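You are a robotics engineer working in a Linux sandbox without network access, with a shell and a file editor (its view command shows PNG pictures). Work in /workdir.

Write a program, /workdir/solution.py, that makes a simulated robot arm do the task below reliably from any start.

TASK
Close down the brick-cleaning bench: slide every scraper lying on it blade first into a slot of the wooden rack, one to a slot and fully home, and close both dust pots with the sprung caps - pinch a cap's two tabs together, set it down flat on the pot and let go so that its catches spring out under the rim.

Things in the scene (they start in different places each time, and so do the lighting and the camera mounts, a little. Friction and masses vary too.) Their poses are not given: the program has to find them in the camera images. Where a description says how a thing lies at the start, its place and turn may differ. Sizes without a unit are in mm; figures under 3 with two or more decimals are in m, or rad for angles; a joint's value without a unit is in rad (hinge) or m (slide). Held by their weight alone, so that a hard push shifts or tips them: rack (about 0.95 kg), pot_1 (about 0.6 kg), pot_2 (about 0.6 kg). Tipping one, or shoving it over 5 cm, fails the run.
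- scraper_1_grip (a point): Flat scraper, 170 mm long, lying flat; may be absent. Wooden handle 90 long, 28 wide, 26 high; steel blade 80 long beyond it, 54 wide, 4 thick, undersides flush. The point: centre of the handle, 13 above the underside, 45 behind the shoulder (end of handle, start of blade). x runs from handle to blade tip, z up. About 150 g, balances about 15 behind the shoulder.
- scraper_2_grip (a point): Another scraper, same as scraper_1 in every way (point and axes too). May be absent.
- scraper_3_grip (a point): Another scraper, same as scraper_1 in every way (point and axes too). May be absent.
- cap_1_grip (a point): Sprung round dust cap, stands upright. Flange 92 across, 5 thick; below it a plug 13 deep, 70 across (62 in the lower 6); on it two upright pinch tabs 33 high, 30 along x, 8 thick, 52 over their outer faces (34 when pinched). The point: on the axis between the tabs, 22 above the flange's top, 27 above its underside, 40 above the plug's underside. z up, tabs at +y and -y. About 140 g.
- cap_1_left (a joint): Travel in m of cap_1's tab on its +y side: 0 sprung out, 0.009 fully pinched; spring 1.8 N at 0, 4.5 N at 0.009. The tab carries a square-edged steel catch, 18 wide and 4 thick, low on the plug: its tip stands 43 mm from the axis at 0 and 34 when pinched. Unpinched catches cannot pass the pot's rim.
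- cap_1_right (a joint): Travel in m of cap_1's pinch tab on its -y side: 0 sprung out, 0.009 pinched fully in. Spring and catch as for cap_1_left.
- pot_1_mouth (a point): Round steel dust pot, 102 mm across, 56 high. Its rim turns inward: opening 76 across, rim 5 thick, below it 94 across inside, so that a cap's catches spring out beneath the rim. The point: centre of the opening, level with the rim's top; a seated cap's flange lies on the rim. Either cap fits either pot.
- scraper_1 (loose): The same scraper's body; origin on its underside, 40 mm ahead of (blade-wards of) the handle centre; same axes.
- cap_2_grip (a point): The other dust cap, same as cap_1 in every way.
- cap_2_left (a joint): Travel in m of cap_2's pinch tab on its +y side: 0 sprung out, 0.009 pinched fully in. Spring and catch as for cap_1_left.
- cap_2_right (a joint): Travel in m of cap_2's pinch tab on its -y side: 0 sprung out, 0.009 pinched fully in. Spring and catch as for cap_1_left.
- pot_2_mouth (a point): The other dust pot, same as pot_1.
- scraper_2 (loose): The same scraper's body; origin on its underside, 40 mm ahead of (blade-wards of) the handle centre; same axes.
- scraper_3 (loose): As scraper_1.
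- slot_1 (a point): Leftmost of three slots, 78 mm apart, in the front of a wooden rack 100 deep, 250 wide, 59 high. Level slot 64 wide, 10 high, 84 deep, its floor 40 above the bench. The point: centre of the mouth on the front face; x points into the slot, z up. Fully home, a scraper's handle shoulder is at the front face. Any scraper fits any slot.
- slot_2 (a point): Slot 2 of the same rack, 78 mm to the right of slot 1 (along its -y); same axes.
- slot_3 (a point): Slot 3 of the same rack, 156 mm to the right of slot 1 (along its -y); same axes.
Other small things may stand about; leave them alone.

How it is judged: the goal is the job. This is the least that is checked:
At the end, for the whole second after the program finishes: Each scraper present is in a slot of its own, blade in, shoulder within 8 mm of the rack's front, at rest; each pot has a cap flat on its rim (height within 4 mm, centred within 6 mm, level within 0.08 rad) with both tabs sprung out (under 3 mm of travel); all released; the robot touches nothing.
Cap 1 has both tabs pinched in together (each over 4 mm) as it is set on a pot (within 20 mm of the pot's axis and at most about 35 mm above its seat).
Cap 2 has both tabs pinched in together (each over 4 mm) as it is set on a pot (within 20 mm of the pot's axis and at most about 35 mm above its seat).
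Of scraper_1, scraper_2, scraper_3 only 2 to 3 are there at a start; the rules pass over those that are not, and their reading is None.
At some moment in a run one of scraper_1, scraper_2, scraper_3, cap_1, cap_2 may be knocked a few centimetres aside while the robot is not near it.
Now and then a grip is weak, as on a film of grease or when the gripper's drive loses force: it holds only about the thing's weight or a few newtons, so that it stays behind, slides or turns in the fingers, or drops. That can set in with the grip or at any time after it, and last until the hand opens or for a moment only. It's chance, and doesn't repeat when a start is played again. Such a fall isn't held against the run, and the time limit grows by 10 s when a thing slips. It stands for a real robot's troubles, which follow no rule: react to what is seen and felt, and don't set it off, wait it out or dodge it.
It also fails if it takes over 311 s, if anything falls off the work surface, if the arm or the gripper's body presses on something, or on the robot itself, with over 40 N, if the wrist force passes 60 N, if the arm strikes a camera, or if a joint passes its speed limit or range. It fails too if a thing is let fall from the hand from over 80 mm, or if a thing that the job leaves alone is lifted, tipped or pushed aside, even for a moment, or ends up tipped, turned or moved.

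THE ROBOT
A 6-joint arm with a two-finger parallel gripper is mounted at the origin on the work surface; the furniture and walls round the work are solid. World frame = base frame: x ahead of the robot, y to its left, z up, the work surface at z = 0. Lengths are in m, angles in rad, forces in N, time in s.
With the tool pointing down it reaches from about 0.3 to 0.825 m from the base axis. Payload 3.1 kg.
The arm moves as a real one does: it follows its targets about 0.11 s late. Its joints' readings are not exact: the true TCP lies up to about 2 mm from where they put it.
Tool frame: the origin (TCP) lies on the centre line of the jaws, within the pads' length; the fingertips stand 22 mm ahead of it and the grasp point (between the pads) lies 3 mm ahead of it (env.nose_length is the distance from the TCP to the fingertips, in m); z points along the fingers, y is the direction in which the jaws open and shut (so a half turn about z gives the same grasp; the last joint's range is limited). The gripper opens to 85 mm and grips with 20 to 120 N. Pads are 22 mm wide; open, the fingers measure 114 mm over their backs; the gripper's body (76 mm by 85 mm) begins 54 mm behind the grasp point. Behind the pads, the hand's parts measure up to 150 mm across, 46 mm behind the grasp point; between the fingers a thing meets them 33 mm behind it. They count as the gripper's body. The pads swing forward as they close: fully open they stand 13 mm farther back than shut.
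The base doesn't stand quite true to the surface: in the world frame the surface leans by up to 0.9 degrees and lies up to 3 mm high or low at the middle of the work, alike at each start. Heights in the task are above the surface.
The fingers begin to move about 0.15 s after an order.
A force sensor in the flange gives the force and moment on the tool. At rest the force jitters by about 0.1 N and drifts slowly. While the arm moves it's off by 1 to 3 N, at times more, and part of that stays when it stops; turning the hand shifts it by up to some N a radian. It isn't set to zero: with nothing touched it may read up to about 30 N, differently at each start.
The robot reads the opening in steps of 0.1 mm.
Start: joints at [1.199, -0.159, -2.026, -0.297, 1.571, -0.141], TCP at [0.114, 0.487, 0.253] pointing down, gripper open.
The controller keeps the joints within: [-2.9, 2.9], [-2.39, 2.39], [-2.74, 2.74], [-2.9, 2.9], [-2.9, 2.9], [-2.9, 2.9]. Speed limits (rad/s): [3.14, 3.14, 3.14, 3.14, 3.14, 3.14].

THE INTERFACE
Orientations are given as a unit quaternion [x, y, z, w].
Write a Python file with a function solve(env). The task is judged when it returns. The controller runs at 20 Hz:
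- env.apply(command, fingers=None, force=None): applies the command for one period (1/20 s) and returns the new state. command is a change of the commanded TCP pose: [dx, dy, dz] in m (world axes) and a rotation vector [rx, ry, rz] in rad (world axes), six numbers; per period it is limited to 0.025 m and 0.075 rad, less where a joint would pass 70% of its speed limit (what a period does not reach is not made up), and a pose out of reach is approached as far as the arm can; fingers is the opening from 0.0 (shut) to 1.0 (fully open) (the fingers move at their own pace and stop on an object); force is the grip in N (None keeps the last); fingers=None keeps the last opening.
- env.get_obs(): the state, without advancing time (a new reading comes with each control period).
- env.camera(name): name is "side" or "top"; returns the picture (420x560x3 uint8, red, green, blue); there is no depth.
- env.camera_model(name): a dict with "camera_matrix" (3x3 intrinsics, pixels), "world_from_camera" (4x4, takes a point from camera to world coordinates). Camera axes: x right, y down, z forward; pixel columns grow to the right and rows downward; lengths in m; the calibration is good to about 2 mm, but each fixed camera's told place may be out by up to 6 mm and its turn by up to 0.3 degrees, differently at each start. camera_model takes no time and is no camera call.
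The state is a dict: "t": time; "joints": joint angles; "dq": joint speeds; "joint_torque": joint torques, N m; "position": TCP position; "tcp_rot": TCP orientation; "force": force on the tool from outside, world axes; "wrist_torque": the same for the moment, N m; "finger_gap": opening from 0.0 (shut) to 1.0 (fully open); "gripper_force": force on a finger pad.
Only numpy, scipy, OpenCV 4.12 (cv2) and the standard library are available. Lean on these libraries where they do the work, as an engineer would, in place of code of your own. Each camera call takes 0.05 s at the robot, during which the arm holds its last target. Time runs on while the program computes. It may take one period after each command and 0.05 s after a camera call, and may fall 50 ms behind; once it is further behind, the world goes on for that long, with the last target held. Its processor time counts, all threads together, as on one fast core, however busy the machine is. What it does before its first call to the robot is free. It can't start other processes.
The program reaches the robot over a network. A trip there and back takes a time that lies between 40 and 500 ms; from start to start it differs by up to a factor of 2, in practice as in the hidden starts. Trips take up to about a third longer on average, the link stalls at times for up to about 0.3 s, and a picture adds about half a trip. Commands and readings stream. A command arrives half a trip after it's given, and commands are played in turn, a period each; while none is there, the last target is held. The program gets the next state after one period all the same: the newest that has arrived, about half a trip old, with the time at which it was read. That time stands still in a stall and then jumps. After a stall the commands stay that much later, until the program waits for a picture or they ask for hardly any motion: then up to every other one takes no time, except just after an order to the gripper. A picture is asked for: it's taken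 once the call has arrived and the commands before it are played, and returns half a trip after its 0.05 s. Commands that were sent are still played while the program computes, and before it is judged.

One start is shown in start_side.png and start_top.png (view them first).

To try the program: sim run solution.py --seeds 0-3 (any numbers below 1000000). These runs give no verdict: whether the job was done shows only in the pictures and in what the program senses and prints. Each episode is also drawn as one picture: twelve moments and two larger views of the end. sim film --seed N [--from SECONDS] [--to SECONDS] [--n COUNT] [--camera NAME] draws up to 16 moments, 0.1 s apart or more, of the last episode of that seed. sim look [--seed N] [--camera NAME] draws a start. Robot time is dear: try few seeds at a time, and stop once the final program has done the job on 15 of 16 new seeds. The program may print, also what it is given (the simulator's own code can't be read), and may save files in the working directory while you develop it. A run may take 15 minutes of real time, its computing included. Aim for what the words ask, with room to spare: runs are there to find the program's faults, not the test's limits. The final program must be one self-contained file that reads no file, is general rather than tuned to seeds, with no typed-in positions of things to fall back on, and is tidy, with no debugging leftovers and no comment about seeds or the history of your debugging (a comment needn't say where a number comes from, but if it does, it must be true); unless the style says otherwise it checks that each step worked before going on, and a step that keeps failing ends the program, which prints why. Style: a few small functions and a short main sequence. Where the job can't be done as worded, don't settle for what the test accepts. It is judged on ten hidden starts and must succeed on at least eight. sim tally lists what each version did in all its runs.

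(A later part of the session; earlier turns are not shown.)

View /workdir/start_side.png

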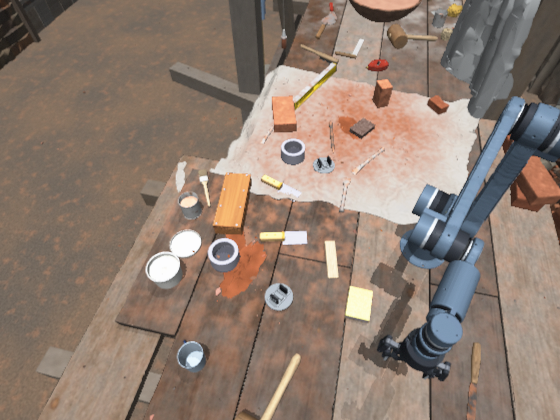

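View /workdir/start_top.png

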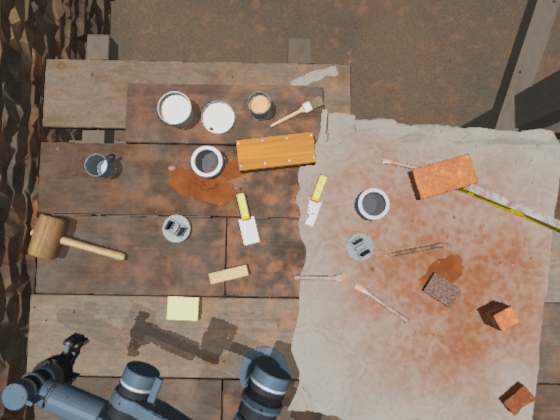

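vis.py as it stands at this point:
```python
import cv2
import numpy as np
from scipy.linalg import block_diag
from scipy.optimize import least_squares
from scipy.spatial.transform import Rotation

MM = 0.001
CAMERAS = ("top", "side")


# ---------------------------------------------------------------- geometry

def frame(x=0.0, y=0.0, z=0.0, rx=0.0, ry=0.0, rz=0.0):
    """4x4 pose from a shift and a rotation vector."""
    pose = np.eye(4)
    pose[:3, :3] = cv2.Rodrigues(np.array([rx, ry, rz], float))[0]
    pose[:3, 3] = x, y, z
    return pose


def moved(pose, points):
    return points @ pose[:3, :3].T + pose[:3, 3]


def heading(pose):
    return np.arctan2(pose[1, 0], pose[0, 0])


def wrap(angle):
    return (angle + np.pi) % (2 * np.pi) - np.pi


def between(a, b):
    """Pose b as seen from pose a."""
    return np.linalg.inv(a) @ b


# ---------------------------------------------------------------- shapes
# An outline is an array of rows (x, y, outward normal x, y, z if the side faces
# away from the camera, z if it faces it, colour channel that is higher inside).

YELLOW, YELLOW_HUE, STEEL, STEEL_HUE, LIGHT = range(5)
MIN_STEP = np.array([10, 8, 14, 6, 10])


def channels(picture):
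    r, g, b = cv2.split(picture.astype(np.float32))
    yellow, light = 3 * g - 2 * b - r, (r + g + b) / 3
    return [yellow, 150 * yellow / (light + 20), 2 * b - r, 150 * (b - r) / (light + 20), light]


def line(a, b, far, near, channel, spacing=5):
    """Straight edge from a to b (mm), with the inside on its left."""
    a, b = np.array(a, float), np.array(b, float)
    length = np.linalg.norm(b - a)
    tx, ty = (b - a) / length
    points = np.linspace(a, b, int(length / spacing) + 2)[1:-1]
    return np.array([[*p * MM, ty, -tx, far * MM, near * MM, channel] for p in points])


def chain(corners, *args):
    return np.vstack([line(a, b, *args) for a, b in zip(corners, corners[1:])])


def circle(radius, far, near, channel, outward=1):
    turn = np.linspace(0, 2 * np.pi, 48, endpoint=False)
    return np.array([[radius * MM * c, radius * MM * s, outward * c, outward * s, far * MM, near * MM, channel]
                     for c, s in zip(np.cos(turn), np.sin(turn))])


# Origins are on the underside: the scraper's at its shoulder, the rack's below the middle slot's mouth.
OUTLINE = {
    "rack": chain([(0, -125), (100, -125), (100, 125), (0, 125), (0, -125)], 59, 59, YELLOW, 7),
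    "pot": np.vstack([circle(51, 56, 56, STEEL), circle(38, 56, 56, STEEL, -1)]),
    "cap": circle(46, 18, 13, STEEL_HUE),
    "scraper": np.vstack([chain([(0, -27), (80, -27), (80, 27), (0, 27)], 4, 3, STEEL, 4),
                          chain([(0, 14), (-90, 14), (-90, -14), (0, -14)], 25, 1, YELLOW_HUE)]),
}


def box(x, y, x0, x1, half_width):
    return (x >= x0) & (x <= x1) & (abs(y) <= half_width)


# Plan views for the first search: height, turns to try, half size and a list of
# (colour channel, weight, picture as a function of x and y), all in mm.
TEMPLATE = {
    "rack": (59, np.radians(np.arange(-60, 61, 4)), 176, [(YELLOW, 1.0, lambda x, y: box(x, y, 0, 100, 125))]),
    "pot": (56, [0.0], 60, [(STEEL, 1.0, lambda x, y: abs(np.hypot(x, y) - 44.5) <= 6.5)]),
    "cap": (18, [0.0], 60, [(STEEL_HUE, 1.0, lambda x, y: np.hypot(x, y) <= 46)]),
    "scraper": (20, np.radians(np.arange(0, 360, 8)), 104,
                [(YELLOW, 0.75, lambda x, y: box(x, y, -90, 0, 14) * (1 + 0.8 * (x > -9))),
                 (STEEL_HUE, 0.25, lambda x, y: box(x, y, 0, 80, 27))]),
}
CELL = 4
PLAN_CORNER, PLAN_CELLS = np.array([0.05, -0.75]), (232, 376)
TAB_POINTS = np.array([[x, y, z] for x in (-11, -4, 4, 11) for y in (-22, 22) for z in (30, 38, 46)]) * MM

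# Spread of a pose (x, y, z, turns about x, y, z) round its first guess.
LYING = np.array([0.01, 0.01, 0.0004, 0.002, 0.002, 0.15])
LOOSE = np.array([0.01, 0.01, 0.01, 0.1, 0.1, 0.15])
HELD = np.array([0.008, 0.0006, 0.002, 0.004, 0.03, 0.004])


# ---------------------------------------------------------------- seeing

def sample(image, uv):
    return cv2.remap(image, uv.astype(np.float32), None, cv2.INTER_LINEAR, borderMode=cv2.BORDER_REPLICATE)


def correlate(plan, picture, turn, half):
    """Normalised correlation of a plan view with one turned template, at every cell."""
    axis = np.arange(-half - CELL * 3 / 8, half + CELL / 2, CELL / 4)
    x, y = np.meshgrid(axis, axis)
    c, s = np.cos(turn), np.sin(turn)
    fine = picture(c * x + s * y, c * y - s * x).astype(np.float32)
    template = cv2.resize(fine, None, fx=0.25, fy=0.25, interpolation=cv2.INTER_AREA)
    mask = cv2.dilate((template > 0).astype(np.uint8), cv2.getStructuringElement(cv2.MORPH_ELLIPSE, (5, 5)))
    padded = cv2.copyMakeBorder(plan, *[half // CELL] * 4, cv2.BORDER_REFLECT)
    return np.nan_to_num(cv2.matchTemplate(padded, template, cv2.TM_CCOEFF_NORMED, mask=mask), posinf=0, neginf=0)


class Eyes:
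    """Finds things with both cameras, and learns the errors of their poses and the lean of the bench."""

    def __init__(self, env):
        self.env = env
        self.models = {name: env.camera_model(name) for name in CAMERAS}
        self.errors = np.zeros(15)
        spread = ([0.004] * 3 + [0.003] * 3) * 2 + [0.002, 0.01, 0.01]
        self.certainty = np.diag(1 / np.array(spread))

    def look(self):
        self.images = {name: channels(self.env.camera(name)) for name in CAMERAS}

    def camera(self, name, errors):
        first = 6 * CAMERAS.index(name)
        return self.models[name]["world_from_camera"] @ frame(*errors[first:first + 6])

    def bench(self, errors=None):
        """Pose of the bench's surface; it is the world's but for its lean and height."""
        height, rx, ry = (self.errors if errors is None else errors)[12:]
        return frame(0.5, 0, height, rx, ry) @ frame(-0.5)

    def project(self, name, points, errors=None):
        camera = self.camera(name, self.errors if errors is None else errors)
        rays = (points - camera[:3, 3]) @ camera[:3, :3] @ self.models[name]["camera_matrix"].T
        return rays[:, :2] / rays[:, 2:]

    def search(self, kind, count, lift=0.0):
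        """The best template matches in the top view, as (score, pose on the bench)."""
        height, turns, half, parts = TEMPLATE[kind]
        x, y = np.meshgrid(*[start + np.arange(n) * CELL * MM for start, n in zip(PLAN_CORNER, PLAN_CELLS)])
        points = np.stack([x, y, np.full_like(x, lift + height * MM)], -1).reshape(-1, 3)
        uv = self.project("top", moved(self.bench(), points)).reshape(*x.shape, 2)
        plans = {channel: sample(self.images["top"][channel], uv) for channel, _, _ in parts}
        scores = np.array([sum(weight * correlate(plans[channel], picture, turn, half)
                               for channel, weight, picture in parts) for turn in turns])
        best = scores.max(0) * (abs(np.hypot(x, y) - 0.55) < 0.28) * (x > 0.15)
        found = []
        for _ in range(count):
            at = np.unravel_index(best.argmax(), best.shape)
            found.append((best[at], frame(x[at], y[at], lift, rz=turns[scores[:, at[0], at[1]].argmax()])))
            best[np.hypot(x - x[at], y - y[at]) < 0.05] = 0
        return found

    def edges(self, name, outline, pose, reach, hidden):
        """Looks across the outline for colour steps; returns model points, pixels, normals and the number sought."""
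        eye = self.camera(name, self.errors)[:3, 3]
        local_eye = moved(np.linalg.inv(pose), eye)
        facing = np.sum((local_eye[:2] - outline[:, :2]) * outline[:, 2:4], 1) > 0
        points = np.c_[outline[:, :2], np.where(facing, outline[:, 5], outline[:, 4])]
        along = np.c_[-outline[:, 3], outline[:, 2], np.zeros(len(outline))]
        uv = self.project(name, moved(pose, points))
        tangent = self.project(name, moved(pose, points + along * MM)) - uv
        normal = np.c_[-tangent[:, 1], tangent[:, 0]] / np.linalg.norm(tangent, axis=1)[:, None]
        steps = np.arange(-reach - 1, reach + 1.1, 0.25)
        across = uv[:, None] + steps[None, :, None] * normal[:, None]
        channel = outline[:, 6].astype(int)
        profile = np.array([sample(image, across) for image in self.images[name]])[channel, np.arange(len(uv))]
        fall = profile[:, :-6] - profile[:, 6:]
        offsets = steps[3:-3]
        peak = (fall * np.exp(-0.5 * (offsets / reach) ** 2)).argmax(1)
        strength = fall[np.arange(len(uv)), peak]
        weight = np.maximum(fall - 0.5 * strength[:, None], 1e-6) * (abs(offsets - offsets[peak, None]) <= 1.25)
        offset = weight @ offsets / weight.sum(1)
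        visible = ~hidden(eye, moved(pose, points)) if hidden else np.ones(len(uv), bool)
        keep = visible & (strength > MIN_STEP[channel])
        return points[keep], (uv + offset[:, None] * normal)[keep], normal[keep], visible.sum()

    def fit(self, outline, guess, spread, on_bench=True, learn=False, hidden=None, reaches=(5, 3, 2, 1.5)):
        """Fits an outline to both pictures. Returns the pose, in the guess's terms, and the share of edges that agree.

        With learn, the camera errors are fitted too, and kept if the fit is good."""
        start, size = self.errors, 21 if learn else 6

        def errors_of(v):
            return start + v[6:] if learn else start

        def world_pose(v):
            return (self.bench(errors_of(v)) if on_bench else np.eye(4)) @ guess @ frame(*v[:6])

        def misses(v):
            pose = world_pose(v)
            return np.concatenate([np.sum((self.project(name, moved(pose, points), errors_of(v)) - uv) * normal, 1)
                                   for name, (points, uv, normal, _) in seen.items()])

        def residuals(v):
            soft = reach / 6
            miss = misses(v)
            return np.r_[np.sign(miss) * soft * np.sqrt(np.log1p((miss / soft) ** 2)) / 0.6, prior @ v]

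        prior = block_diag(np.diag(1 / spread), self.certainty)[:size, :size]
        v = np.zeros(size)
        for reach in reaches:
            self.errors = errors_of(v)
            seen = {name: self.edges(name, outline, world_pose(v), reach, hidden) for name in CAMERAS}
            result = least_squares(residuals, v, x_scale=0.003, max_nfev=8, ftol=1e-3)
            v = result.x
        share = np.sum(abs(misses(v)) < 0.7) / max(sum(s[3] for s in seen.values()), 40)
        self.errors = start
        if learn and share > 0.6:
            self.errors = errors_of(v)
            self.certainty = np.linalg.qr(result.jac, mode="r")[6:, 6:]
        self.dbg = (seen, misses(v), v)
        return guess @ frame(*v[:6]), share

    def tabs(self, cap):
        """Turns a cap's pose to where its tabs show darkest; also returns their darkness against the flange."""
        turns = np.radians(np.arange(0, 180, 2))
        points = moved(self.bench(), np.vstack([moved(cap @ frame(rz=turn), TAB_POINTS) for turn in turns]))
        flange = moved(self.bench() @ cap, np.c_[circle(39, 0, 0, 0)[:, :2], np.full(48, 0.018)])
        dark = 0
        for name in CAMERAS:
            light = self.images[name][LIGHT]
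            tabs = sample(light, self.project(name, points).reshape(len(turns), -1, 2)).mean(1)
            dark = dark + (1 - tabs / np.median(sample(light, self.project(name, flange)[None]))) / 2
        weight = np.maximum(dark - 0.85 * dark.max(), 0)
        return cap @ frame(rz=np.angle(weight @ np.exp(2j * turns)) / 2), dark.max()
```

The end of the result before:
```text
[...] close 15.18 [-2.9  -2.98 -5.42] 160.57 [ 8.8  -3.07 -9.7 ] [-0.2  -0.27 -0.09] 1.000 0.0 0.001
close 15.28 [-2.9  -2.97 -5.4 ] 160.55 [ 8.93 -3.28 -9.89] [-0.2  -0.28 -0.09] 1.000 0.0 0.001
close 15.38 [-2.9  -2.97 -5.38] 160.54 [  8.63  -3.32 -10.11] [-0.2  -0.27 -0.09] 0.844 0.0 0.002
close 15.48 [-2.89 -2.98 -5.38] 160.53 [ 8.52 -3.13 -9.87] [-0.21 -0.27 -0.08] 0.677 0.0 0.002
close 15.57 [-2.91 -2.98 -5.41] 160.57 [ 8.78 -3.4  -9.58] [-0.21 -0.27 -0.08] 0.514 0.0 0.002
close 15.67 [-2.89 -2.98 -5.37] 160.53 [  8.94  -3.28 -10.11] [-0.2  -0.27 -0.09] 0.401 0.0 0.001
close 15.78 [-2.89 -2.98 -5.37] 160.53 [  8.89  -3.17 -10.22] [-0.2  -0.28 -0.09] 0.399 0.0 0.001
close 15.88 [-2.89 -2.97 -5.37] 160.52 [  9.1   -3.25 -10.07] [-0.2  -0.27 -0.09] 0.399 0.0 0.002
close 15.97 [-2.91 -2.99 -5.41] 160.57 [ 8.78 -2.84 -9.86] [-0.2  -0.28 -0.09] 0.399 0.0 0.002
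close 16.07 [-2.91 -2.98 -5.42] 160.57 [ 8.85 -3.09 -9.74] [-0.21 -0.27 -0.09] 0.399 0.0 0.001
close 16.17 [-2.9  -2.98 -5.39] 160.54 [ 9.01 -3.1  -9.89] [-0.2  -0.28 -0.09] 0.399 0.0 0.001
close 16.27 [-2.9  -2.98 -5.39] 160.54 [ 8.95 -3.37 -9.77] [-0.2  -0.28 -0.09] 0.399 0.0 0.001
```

```bash
cd /workdir; python3 - <<'E'
s=open('vis.py').read()
s=s.replace('''    def search(self''','''    def learn_height(self, point, height):
        """Takes in that a point felt by touch is at a known height above the bench."""
        row = np.r_[np.zeros(12), 1, point[1], 0.5 - point[0]] / 0.0007
        miss = (moved(np.linalg.inv(self.bench()), point)[2] - height) / 0.0007
        rows = np.vstack([self.certainty, row])
        self.errors = self.errors + np.linalg.lstsq(rows, np.r_[np.zeros(15), miss], rcond=None)[0]
        self.certainty = np.linalg.qr(rows, mode="r")

    def search(self''')
open('vis.py','w').write(s)
E
cat > arm.py <<'E'


# ---------------------------------------------------------------- moving

PERIOD = 0.05
FULL_GAP = 0.085
WRIST_RANGE = 2.8
DOWN = frame(rx=np.pi)


class Setback(Exception):
    """A step did not work; it may be tried again."""


class Arm:
    """Moves the hand. Its poses are the fingertips' (jaws shut), with z up the fingers and the jaws along y."""

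    def __init__(self, env):
        self.env = env
        self.state = env.get_obs()
        self.aim = self.pose()
        x, y, _ = self.state["position"]
        self.sidestep = np.hypot(x, y) * np.sin(np.arctan2(y, x) - self.state["joints"][0])

    def pose(self):
        tcp = frame(*self.state["position"], *Rotation.from_quat(self.state["tcp_rot"]).as_rotvec())
        return tcp @ frame(z=self.env.nose_length) @ DOWN

    def gap(self):
        return self.state["finger_gap"] * FULL_GAP

    def wrench(self):
        return np.r_[self.state["force"], self.state["wrist_torque"]]

    def base_angle(self, pose):
        return np.arctan2(pose[1, 3], pose[0, 3]) - np.arcsin(self.sidestep / np.hypot(*pose[:2, 3]))

    def wrist_angle(self, pose):
        return wrap(self.base_angle(pose) - heading(pose))

    def hides(self, eye, points):
        """Which points the hand and wrist cover, seen from eye."""
        to_hand = np.linalg.inv(self.pose())
        eye, points = moved(to_hand, eye), moved(to_hand, points)
        height = np.arange(0, 0.36, 0.005)[:, None]
        half_x = np.interp(height, [0.035, 0.04, 0.065, 0.07, 0.16, 0.2], [0.014, 0.022, 0.022, 0.042, 0.045, 0.06])
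        half_y = np.interp(height, [0.035, 0.065, 0.11, 0.14], [self.gap() / 2 + 0.018, 0.07, 0.07, 0.05])
        part = (height - points[:, 2]) / (eye[2] - points[:, 2])
        x, y = (points[:, i] + part * (eye[i] - points[:, i]) for i in (0, 1))
        return ((part > 0) & (abs(x) < half_x) & (abs(y) < half_y)).any(0)

    def step(self, pose=None, **fingers):
        """One control period towards pose. Returns whether a new reading came."""
        pose = self.aim if pose is None else pose
        tip_to_tcp = np.array([0, 0, self.env.nose_length])
        turn = Rotation.from_matrix(pose[:3, :3] @ self.aim[:3, :3].T).as_rotvec()
        before = self.state["t"]
        self.state = self.env.apply([*(moved(pose, tip_to_tcp) - moved(self.aim, tip_to_tcp)), *turn], **fingers)
        self.aim = pose
        return self.state["t"] > before

    def wait(self, periods):
        """Holds still for a number of new readings; returns their mean wrench."""
        readings = []
        while len(readings) < periods:
            if self.step():
                readings.append(self.wrench())
        return np.mean(readings, 0)

    def settle(self):
        self.wait(5)
        for _ in range(30):
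            if abs(self.state["dq"]).max() < 0.008:
                break
            self.wait(1)

    def glide(self, target, speed=0.3):
        """A smooth straight move that turns the hand the way the last joint's range allows."""
        start = self.aim
        turn = (self.base_angle(target) - self.wrist_angle(target)) - (self.base_angle(start) - self.wrist_angle(start))
        tilt = Rotation.from_matrix((target @ np.linalg.inv(frame(rz=turn) @ start))[:3, :3]).as_rotvec()
        shift = target[:3, 3] - start[:3, 3]
        length = np.linalg.norm(shift)
        duration = max(np.pi / 2 * length / speed, 3 * np.sqrt(length), 1.25 * (abs(turn) + 2 * np.linalg.norm(tilt)))
        for part in (1 - np.cos(np.linspace(0, np.pi, int(duration / PERIOD) + 3)[1:])) / 2:
            pose = frame(0, 0, 0, *tilt * part) @ frame(rz=turn * part) @ start
            pose[:3, 3] = start[:3, 3] + shift * part
            self.step(pose)

    def go(self, target, speed=0.3):
        """Glides to target and trims off what the arm's sag and friction leave."""
        self.glide(target, speed)
        for _ in range(4):
            self.settle()
            miss = between(target, self.pose())
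            if np.linalg.norm(miss[:3, 3]) < 0.0006 and abs(miss[:3, :3] - np.eye(3)).max() < 0.003:
                break
            self.aim = self.pose()
            self.glide(target)

    def feel(self, direction, distance, speed, force, zero=None):
        """Moves along direction until it meets force. Returns the pose at which it did, or None."""
        zero = self.wait(3) if zero is None else zero
        fresh, touch = True, None
        while True:
            stride = min(speed * PERIOD, distance) if fresh else 0
            fresh = self.step(frame(*direction * stride) @ self.aim)
            distance -= stride
            if distance < 1e-6:
                self.settle()
            if (zero - self.wrench())[:3] @ direction > force:
                touch = self.pose()
                self.wait(3)
                if (zero - self.wait(2))[:3] @ direction > 0.7 * force:
                    return touch
            if distance < 1e-6:
                return None

    def jaws(self, gap, force=None, wait=True):
        self.step(fingers=gap / FULL_GAP, force=force)
        if wait:
            self.wait(6)
            for _ in range(20):
                before = self.gap()
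                self.wait(2)
                if abs(self.gap() - before) < 0.0002:
                    break
E
cat > e2_tail.py <<'E'

import pickle
np.set_printoptions(precision=1,suppress=True,linewidth=200)
def six(T): return np.r_[T[:3,3],Rotation.from_matrix(T[:3,:3]).as_rotvec()]*1e3
def solve(env):
    e=Eyes(env);e.look();a=Arm(env);pics=[]
    def snap():
        pics.append(np.hstack([env.camera('top')[80:330,130:430],env.camera('side')[90:340,150:450]]))
    rack=e.fit(OUTLINE['rack'],e.search('rack',1)[0][1],LYING,learn=True,reaches=(8,5,3,2,1.5))[0]
    pots=[e.fit(OUTLINE['pot'],p,LYING,learn=True)[0] for s,p in e.search('pot',2)]
    print(e.errors*1e3)
    W=lambda p:e.bench()@p
    up=np.array([0,0,1.])
    a.jaws(0,20,False)
    a.glide(W(rack@frame(.05,0,.13)));a.go(W(rack@frame(.05,0,.069)))
    t=a.feel(-up,.02,.008,2.5);e.learn_height(t[:3,3],.059);print('touch',six(t),e.errors*1e3)
    for g in (.034,.052,.064):
        a.glide(W(rack@frame(.05,0,.069)));a.jaws(g);a.go(W(rack@frame(.05,0,.064)));t2=a.feel(-up,.02,.008,2.5);print(g,six(between(t,t2)))
    a.glide(W(rack@frame(.05,0,.13)));a.jaws(.05,wait=False)
    a.go(frame(.32,0,.2));e.look();snap();print(a.state['joints']*100)
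    sc=[e.fit(OUTLINE['scraper'],p,LYING)[0] for s,p in e.search('scraper',2)]
    rack=e.fit(OUTLINE['rack'],rack,LYING)[0]
    s=min(sc,key=lambda p:abs(a.wrist_angle(p)))
    G=frame(-.024,0,.005)
    a.go(W(s@G@frame(z=.06)));e.look();snap()
    q,sh=e.fit(OUTLINE['scraper'],s,LYING,hidden=a.hides);print('hover',six(between(s,q)),sh)
    print(a.feel(-up,.06,.03,5));a.jaws(0,100);print(a.gap(),a.state['gripper_force'])
    H=between(a.pose(),W(s));H[1,3]=0;H=frame(H[0,3],0,H[2,3])
    def held():
        e.look();snap()
        for learn in (0,1):
            q,sh=e.fit(OUTLINE['scraper'],a.pose()@H,HELD*(1 if learn else np.array([1,10,1,1,1,10])),on_bench=False,learn=learn,hidden=a.hides)
            print('held',six(between(a.pose()@H,q)),sh,[(len(v[0]),v[3]) for v in e.dbg[0].values()],e.errors*1e3)
    a.go(W(s@G@frame(z=.08)));held()
    for T in (rack@frame(-.07,0,.08),rack@frame(-.05,0,.08,rz=1.5),rack@frame(-.05,0,.08,rz=-1.5),pots[0]@frame(-.05,0,.08),pots[1]@frame(-.05,0,.08),pots[0]@frame(-.05,0,.08,rz=1.5),pots[1]@frame(-.05,0,.08,rz=1.5),rack@frame(-.07,0,.08)):
        a.go(W(T)@np.linalg.inv(H));held()
    a.go(W(rack@frame(-.068,0,.066))@np.linalg.inv(H));t=a.feel(-up,.02,.006,2);print('blade',six(between(W(rack),t@H)))
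    a.go(W(rack@frame(-.068,0,.066))@np.linalg.inv(H));held()
    cv2.imwrite('a.png',np.vstack([np.hstack(pics[i:i+3]) for i in (0,3,6,9)])[...,::-1])
E
cat vis.py arm.py e2_tail.py > e2.py; sim run e2.py --seeds 4
```

View /workdir/a.png

```text
seed 4: ran (80.93 s, 1.97 s of it while the program computed)
  peaks (forces smoothed over 0.04 s; joint_speed as a share of its limit): {'wrist_N': 8.86, 'joint_speed': 0.5}
  printed:
    [ 1.  -1.3 -2.3  1.2  1.1 -2.6  0.7 -0.8 -3.2 -0.1  1.5  2.6 -1.4 -1.9 10.2]
    touch [665.8  49.   58.9  -1.4   9.4 150.8] [ 1.  -1.3 -4.   1.4  0.9 -2.6  0.8 -1.5 -4.1  0.4  1.3  2.8  0.6 -1.4  5.7]
    0.034 [-0.6  0.3 -0.8 -0.1 -3.6  0.2]
    0.052 [ 1.3  0.8 -3.4 -1.6 -8.9  1. ]
    0.064 [ 1.6  0.3 -6.  -0.5 -9.3 -5. ]
    [ -22.2  -83.7 -248.7   -8.   157.   -22.2]
    hover [-0.1 -0.4  0.1 -0.  -0.1  9.3] 1.0
    None
    0.025918032786885245 99.58510637283325
    held [-0.8  3.  -1.  -0.2 16.5 -6.6] 0.9605263157894737 [(19, np.int64(19)), (57, np.int64(57))] [ 1.  -1.3 -4.   1.4  0.9 -2.6  0.8 -1.5 -4.1  0.4  1.3  2.8  0.6 -1.4  5.7]
    held [-0.5  0.1 -1.  -0.2 14.  -0.2] 0.9605263157894737 [(19, np.int64(19)), (57, np.int64(57))] [ 0.6 -2.5 -4.   2.3  1.  -2.9 -0.9 -2.  -3.1  0.3  0.6  2.7  0.7 -0.2  6.1]
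    held [  0.7  -0.1  -0.   -0.5  -5.2 -10.8] 0.7611940298507462 [(0, np.int64(7)), (59, np.int64(60))] [ 0.6 -2.5 -4.   2.3  1.  -2.9 -0.9 -2.  -3.1  0.3  0.6  2.7  0.7 -0.2  6.1]
    held [ 0.8 -0.   0.  -0.5 -9.  -0.4] 0.8059701492537313 [(0, np.int64(7)), (60, np.int64(60))] [ 0.4 -2.5 -4.   2.3  0.8 -2.9 -0.9 -2.1 -3.3  0.1  0.5  2.6  0.7 -0.1  6.1]
    held [ 0.9 -0.9  0.4 -0.3 -6.4 -7.3] 1.0 [(21, np.int64(21)), (58, np.int64(58))] [ 0.4 -2.5 -4.   2.3  0.8 -2.9 -0.9 -2.1 -3.3  0.1  0.5  2.6  0.7 -0.1  6.1]
    held [ 0.8 -0.3  0.6 -0.2 -6.2 -0.8] 1.0 [(21, np.int64(21)), (57, np.int64(57))] [ 0.5 -2.3 -3.7  2.1  0.9 -3.  -0.6 -2.  -2.4  0.2  0.7  2.4  0.7  0.2  6.6]
    held [ 0.1 -0.3  0.9  0.4 15.4 -8. ] 0.9833333333333333 [(33, np.int64(33)), (27, np.int64(27))] [ 0.5 -2.3 -3.7  2.1  0.9 -3.  -0.6 -2.  -2.4  0.2  0.7  2.4  0.7  0.2  6.6]
    held [ 0.1 -0.1  0.7  0.3 20.6 -0.9] 0.9666666666666667 [(33, np.int64(33)), (27, np.int64(27))] [ 0.6 -2.5 -3.6  2.1  0.9 -3.3 -0.4 -1.8 -2.8  0.3  0.5  2.2  0.6 -0.4  6.4]
    held [ 2.7 -1.8  0.1 -0.1 19.9 20. ] 0.6404494382022472 [(14, np.int64(25)), (63, np.int64(64))] [ 0.6 -2.5 -3.6  2.1  0.9 -3.3 -0.4 -1.8 -2.8  0.3  0.5  2.2  0.6 -0.4  6.4]
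    held [ 2.2 -0.1  0.6 -0.1 30.8  0.3] 0.6477272727272727 [(15, np.int64(25)), (62, np.int64(63))] [ 0.3 -2.5 -3.4  2.1  0.6 -3.3 -0.3 -1.7 -2.8 -0.   0.4  2.5  0.6  0.2  6.5]
    held [  0.1   1.    1.5  -0.    5.3 -17.7] 0.6052631578947368 [(32, np.int64(37)), (38, np.int64(39))] [ 0.3 -2.5 -3.4  2.1  0.6 -3.3 -0.3 -1.7 -2.8 -0.   0.4  2.5  0.6  0.2  6.5]
    held [-1.3  0.   1.3 -0.1 11.3 -0.2] 0.6081081081081081 [(31, np.int64(36)), (33, np.int64(38))] [ 0.5 -2.5 -3.   2.1  0.6 -3.3 -0.3 -1.4 -3.6  0.2  0.4  2.4  0.5 -1.3  6.2]
    held [  1.3   0.1   0.5   0.1  -4.6 -14.9] 0.9272727272727272 [(49, np.int64(51)), (58, np.int64(59))] [ 0.5 -2.5 -3.   2.1  0.6 -3.3 -0.3 -1.4 -3.6  0.2  0.4  2.4  0.5 -1.3  6.2]
    held [ 1.5 -0.2  0.3  0.1 -9.7 -1.5] 0.9363636363636364 [(49, np.int64(51)), (58, np.int64(59))] [ 0.4 -2.5 -3.   2.   0.7 -3.2 -0.3 -1.4 -3.6  0.2  0.5  2.8  0.5 -1.2  6.2]
    held [ 0.7 -0.2  0.7 -0.3 -1.8 -1.5] 0.88 [(20, np.int64(20)), (53, np.int64(55))] [ 0.4 -2.5 -3.   2.   0.7 -3.2 -0.3 -1.4 -3.6  0.2  0.5  2.8  0.5 -1.2  6.2]
    held [ 0.9 -0.1  0.9 -0.3 -3.8 -0.1] 0.9066666666666666 [(20, np.int64(20)), (53, np.int64(55))] [ 0.5 -2.5 -2.9  2.   0.6 -3.4 -0.4 -1.1 -3.7  0.4  0.6  2.6  0.5 -1.6  6.1]
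    held [  0.1   1.   -0.2  -0.4  -7.  -16.4] 0.7878787878787878 [(0, np.int64(7)), (59, np.int64(59))] [ 0.5 -2.5 -2.9  2.   0.6 -3.4 -0.4 -1.1 -3.7  0.4  0.6  2.6  0.5 -1.6  6.1]
    held [ 0.1  0.1 -0.4 -0.5 -6.  -0.2] 0.8059701492537313 [(1, np.int64(7)), (60, np.int64(60))] [ 0.5 -2.5 -2.8  2.   0.6 -3.4 -0.4 -1.3 -3.8  0.3  0.6  2.5  0.5 -1.7  6.1]
    blade [-67.4  -1.2  58.7  -0.5  -1.9  -0.7]
    held [-0.6  0.8 -0.2 -0.5 -2.3 -6.4] 0.8484848484848485 [(0, np.int64(7)), (59, np.int64(59))] [ 0.5 -2.5 -2.8  2.   0.6 -3.4 -0.4 -1.3 -3.8  0.3  0.6  2.5  0.5 -1.7  6.1]
    held [-0.5  0.1 -0.5 -0.5 -0.1 -0. ] 0.8636363636363636 [(0, np.int64(7)), (59, np.int64(59))] [ 0.5 -2.5 -2.9  2.1  0.7 -3.4 -0.4 -1.6 -4.   0.1  0.6  2.4  0.5 -1.7  6.1]
seed 4 drawn, picture: /workdir/pics/film_26_4.png
1 run
```

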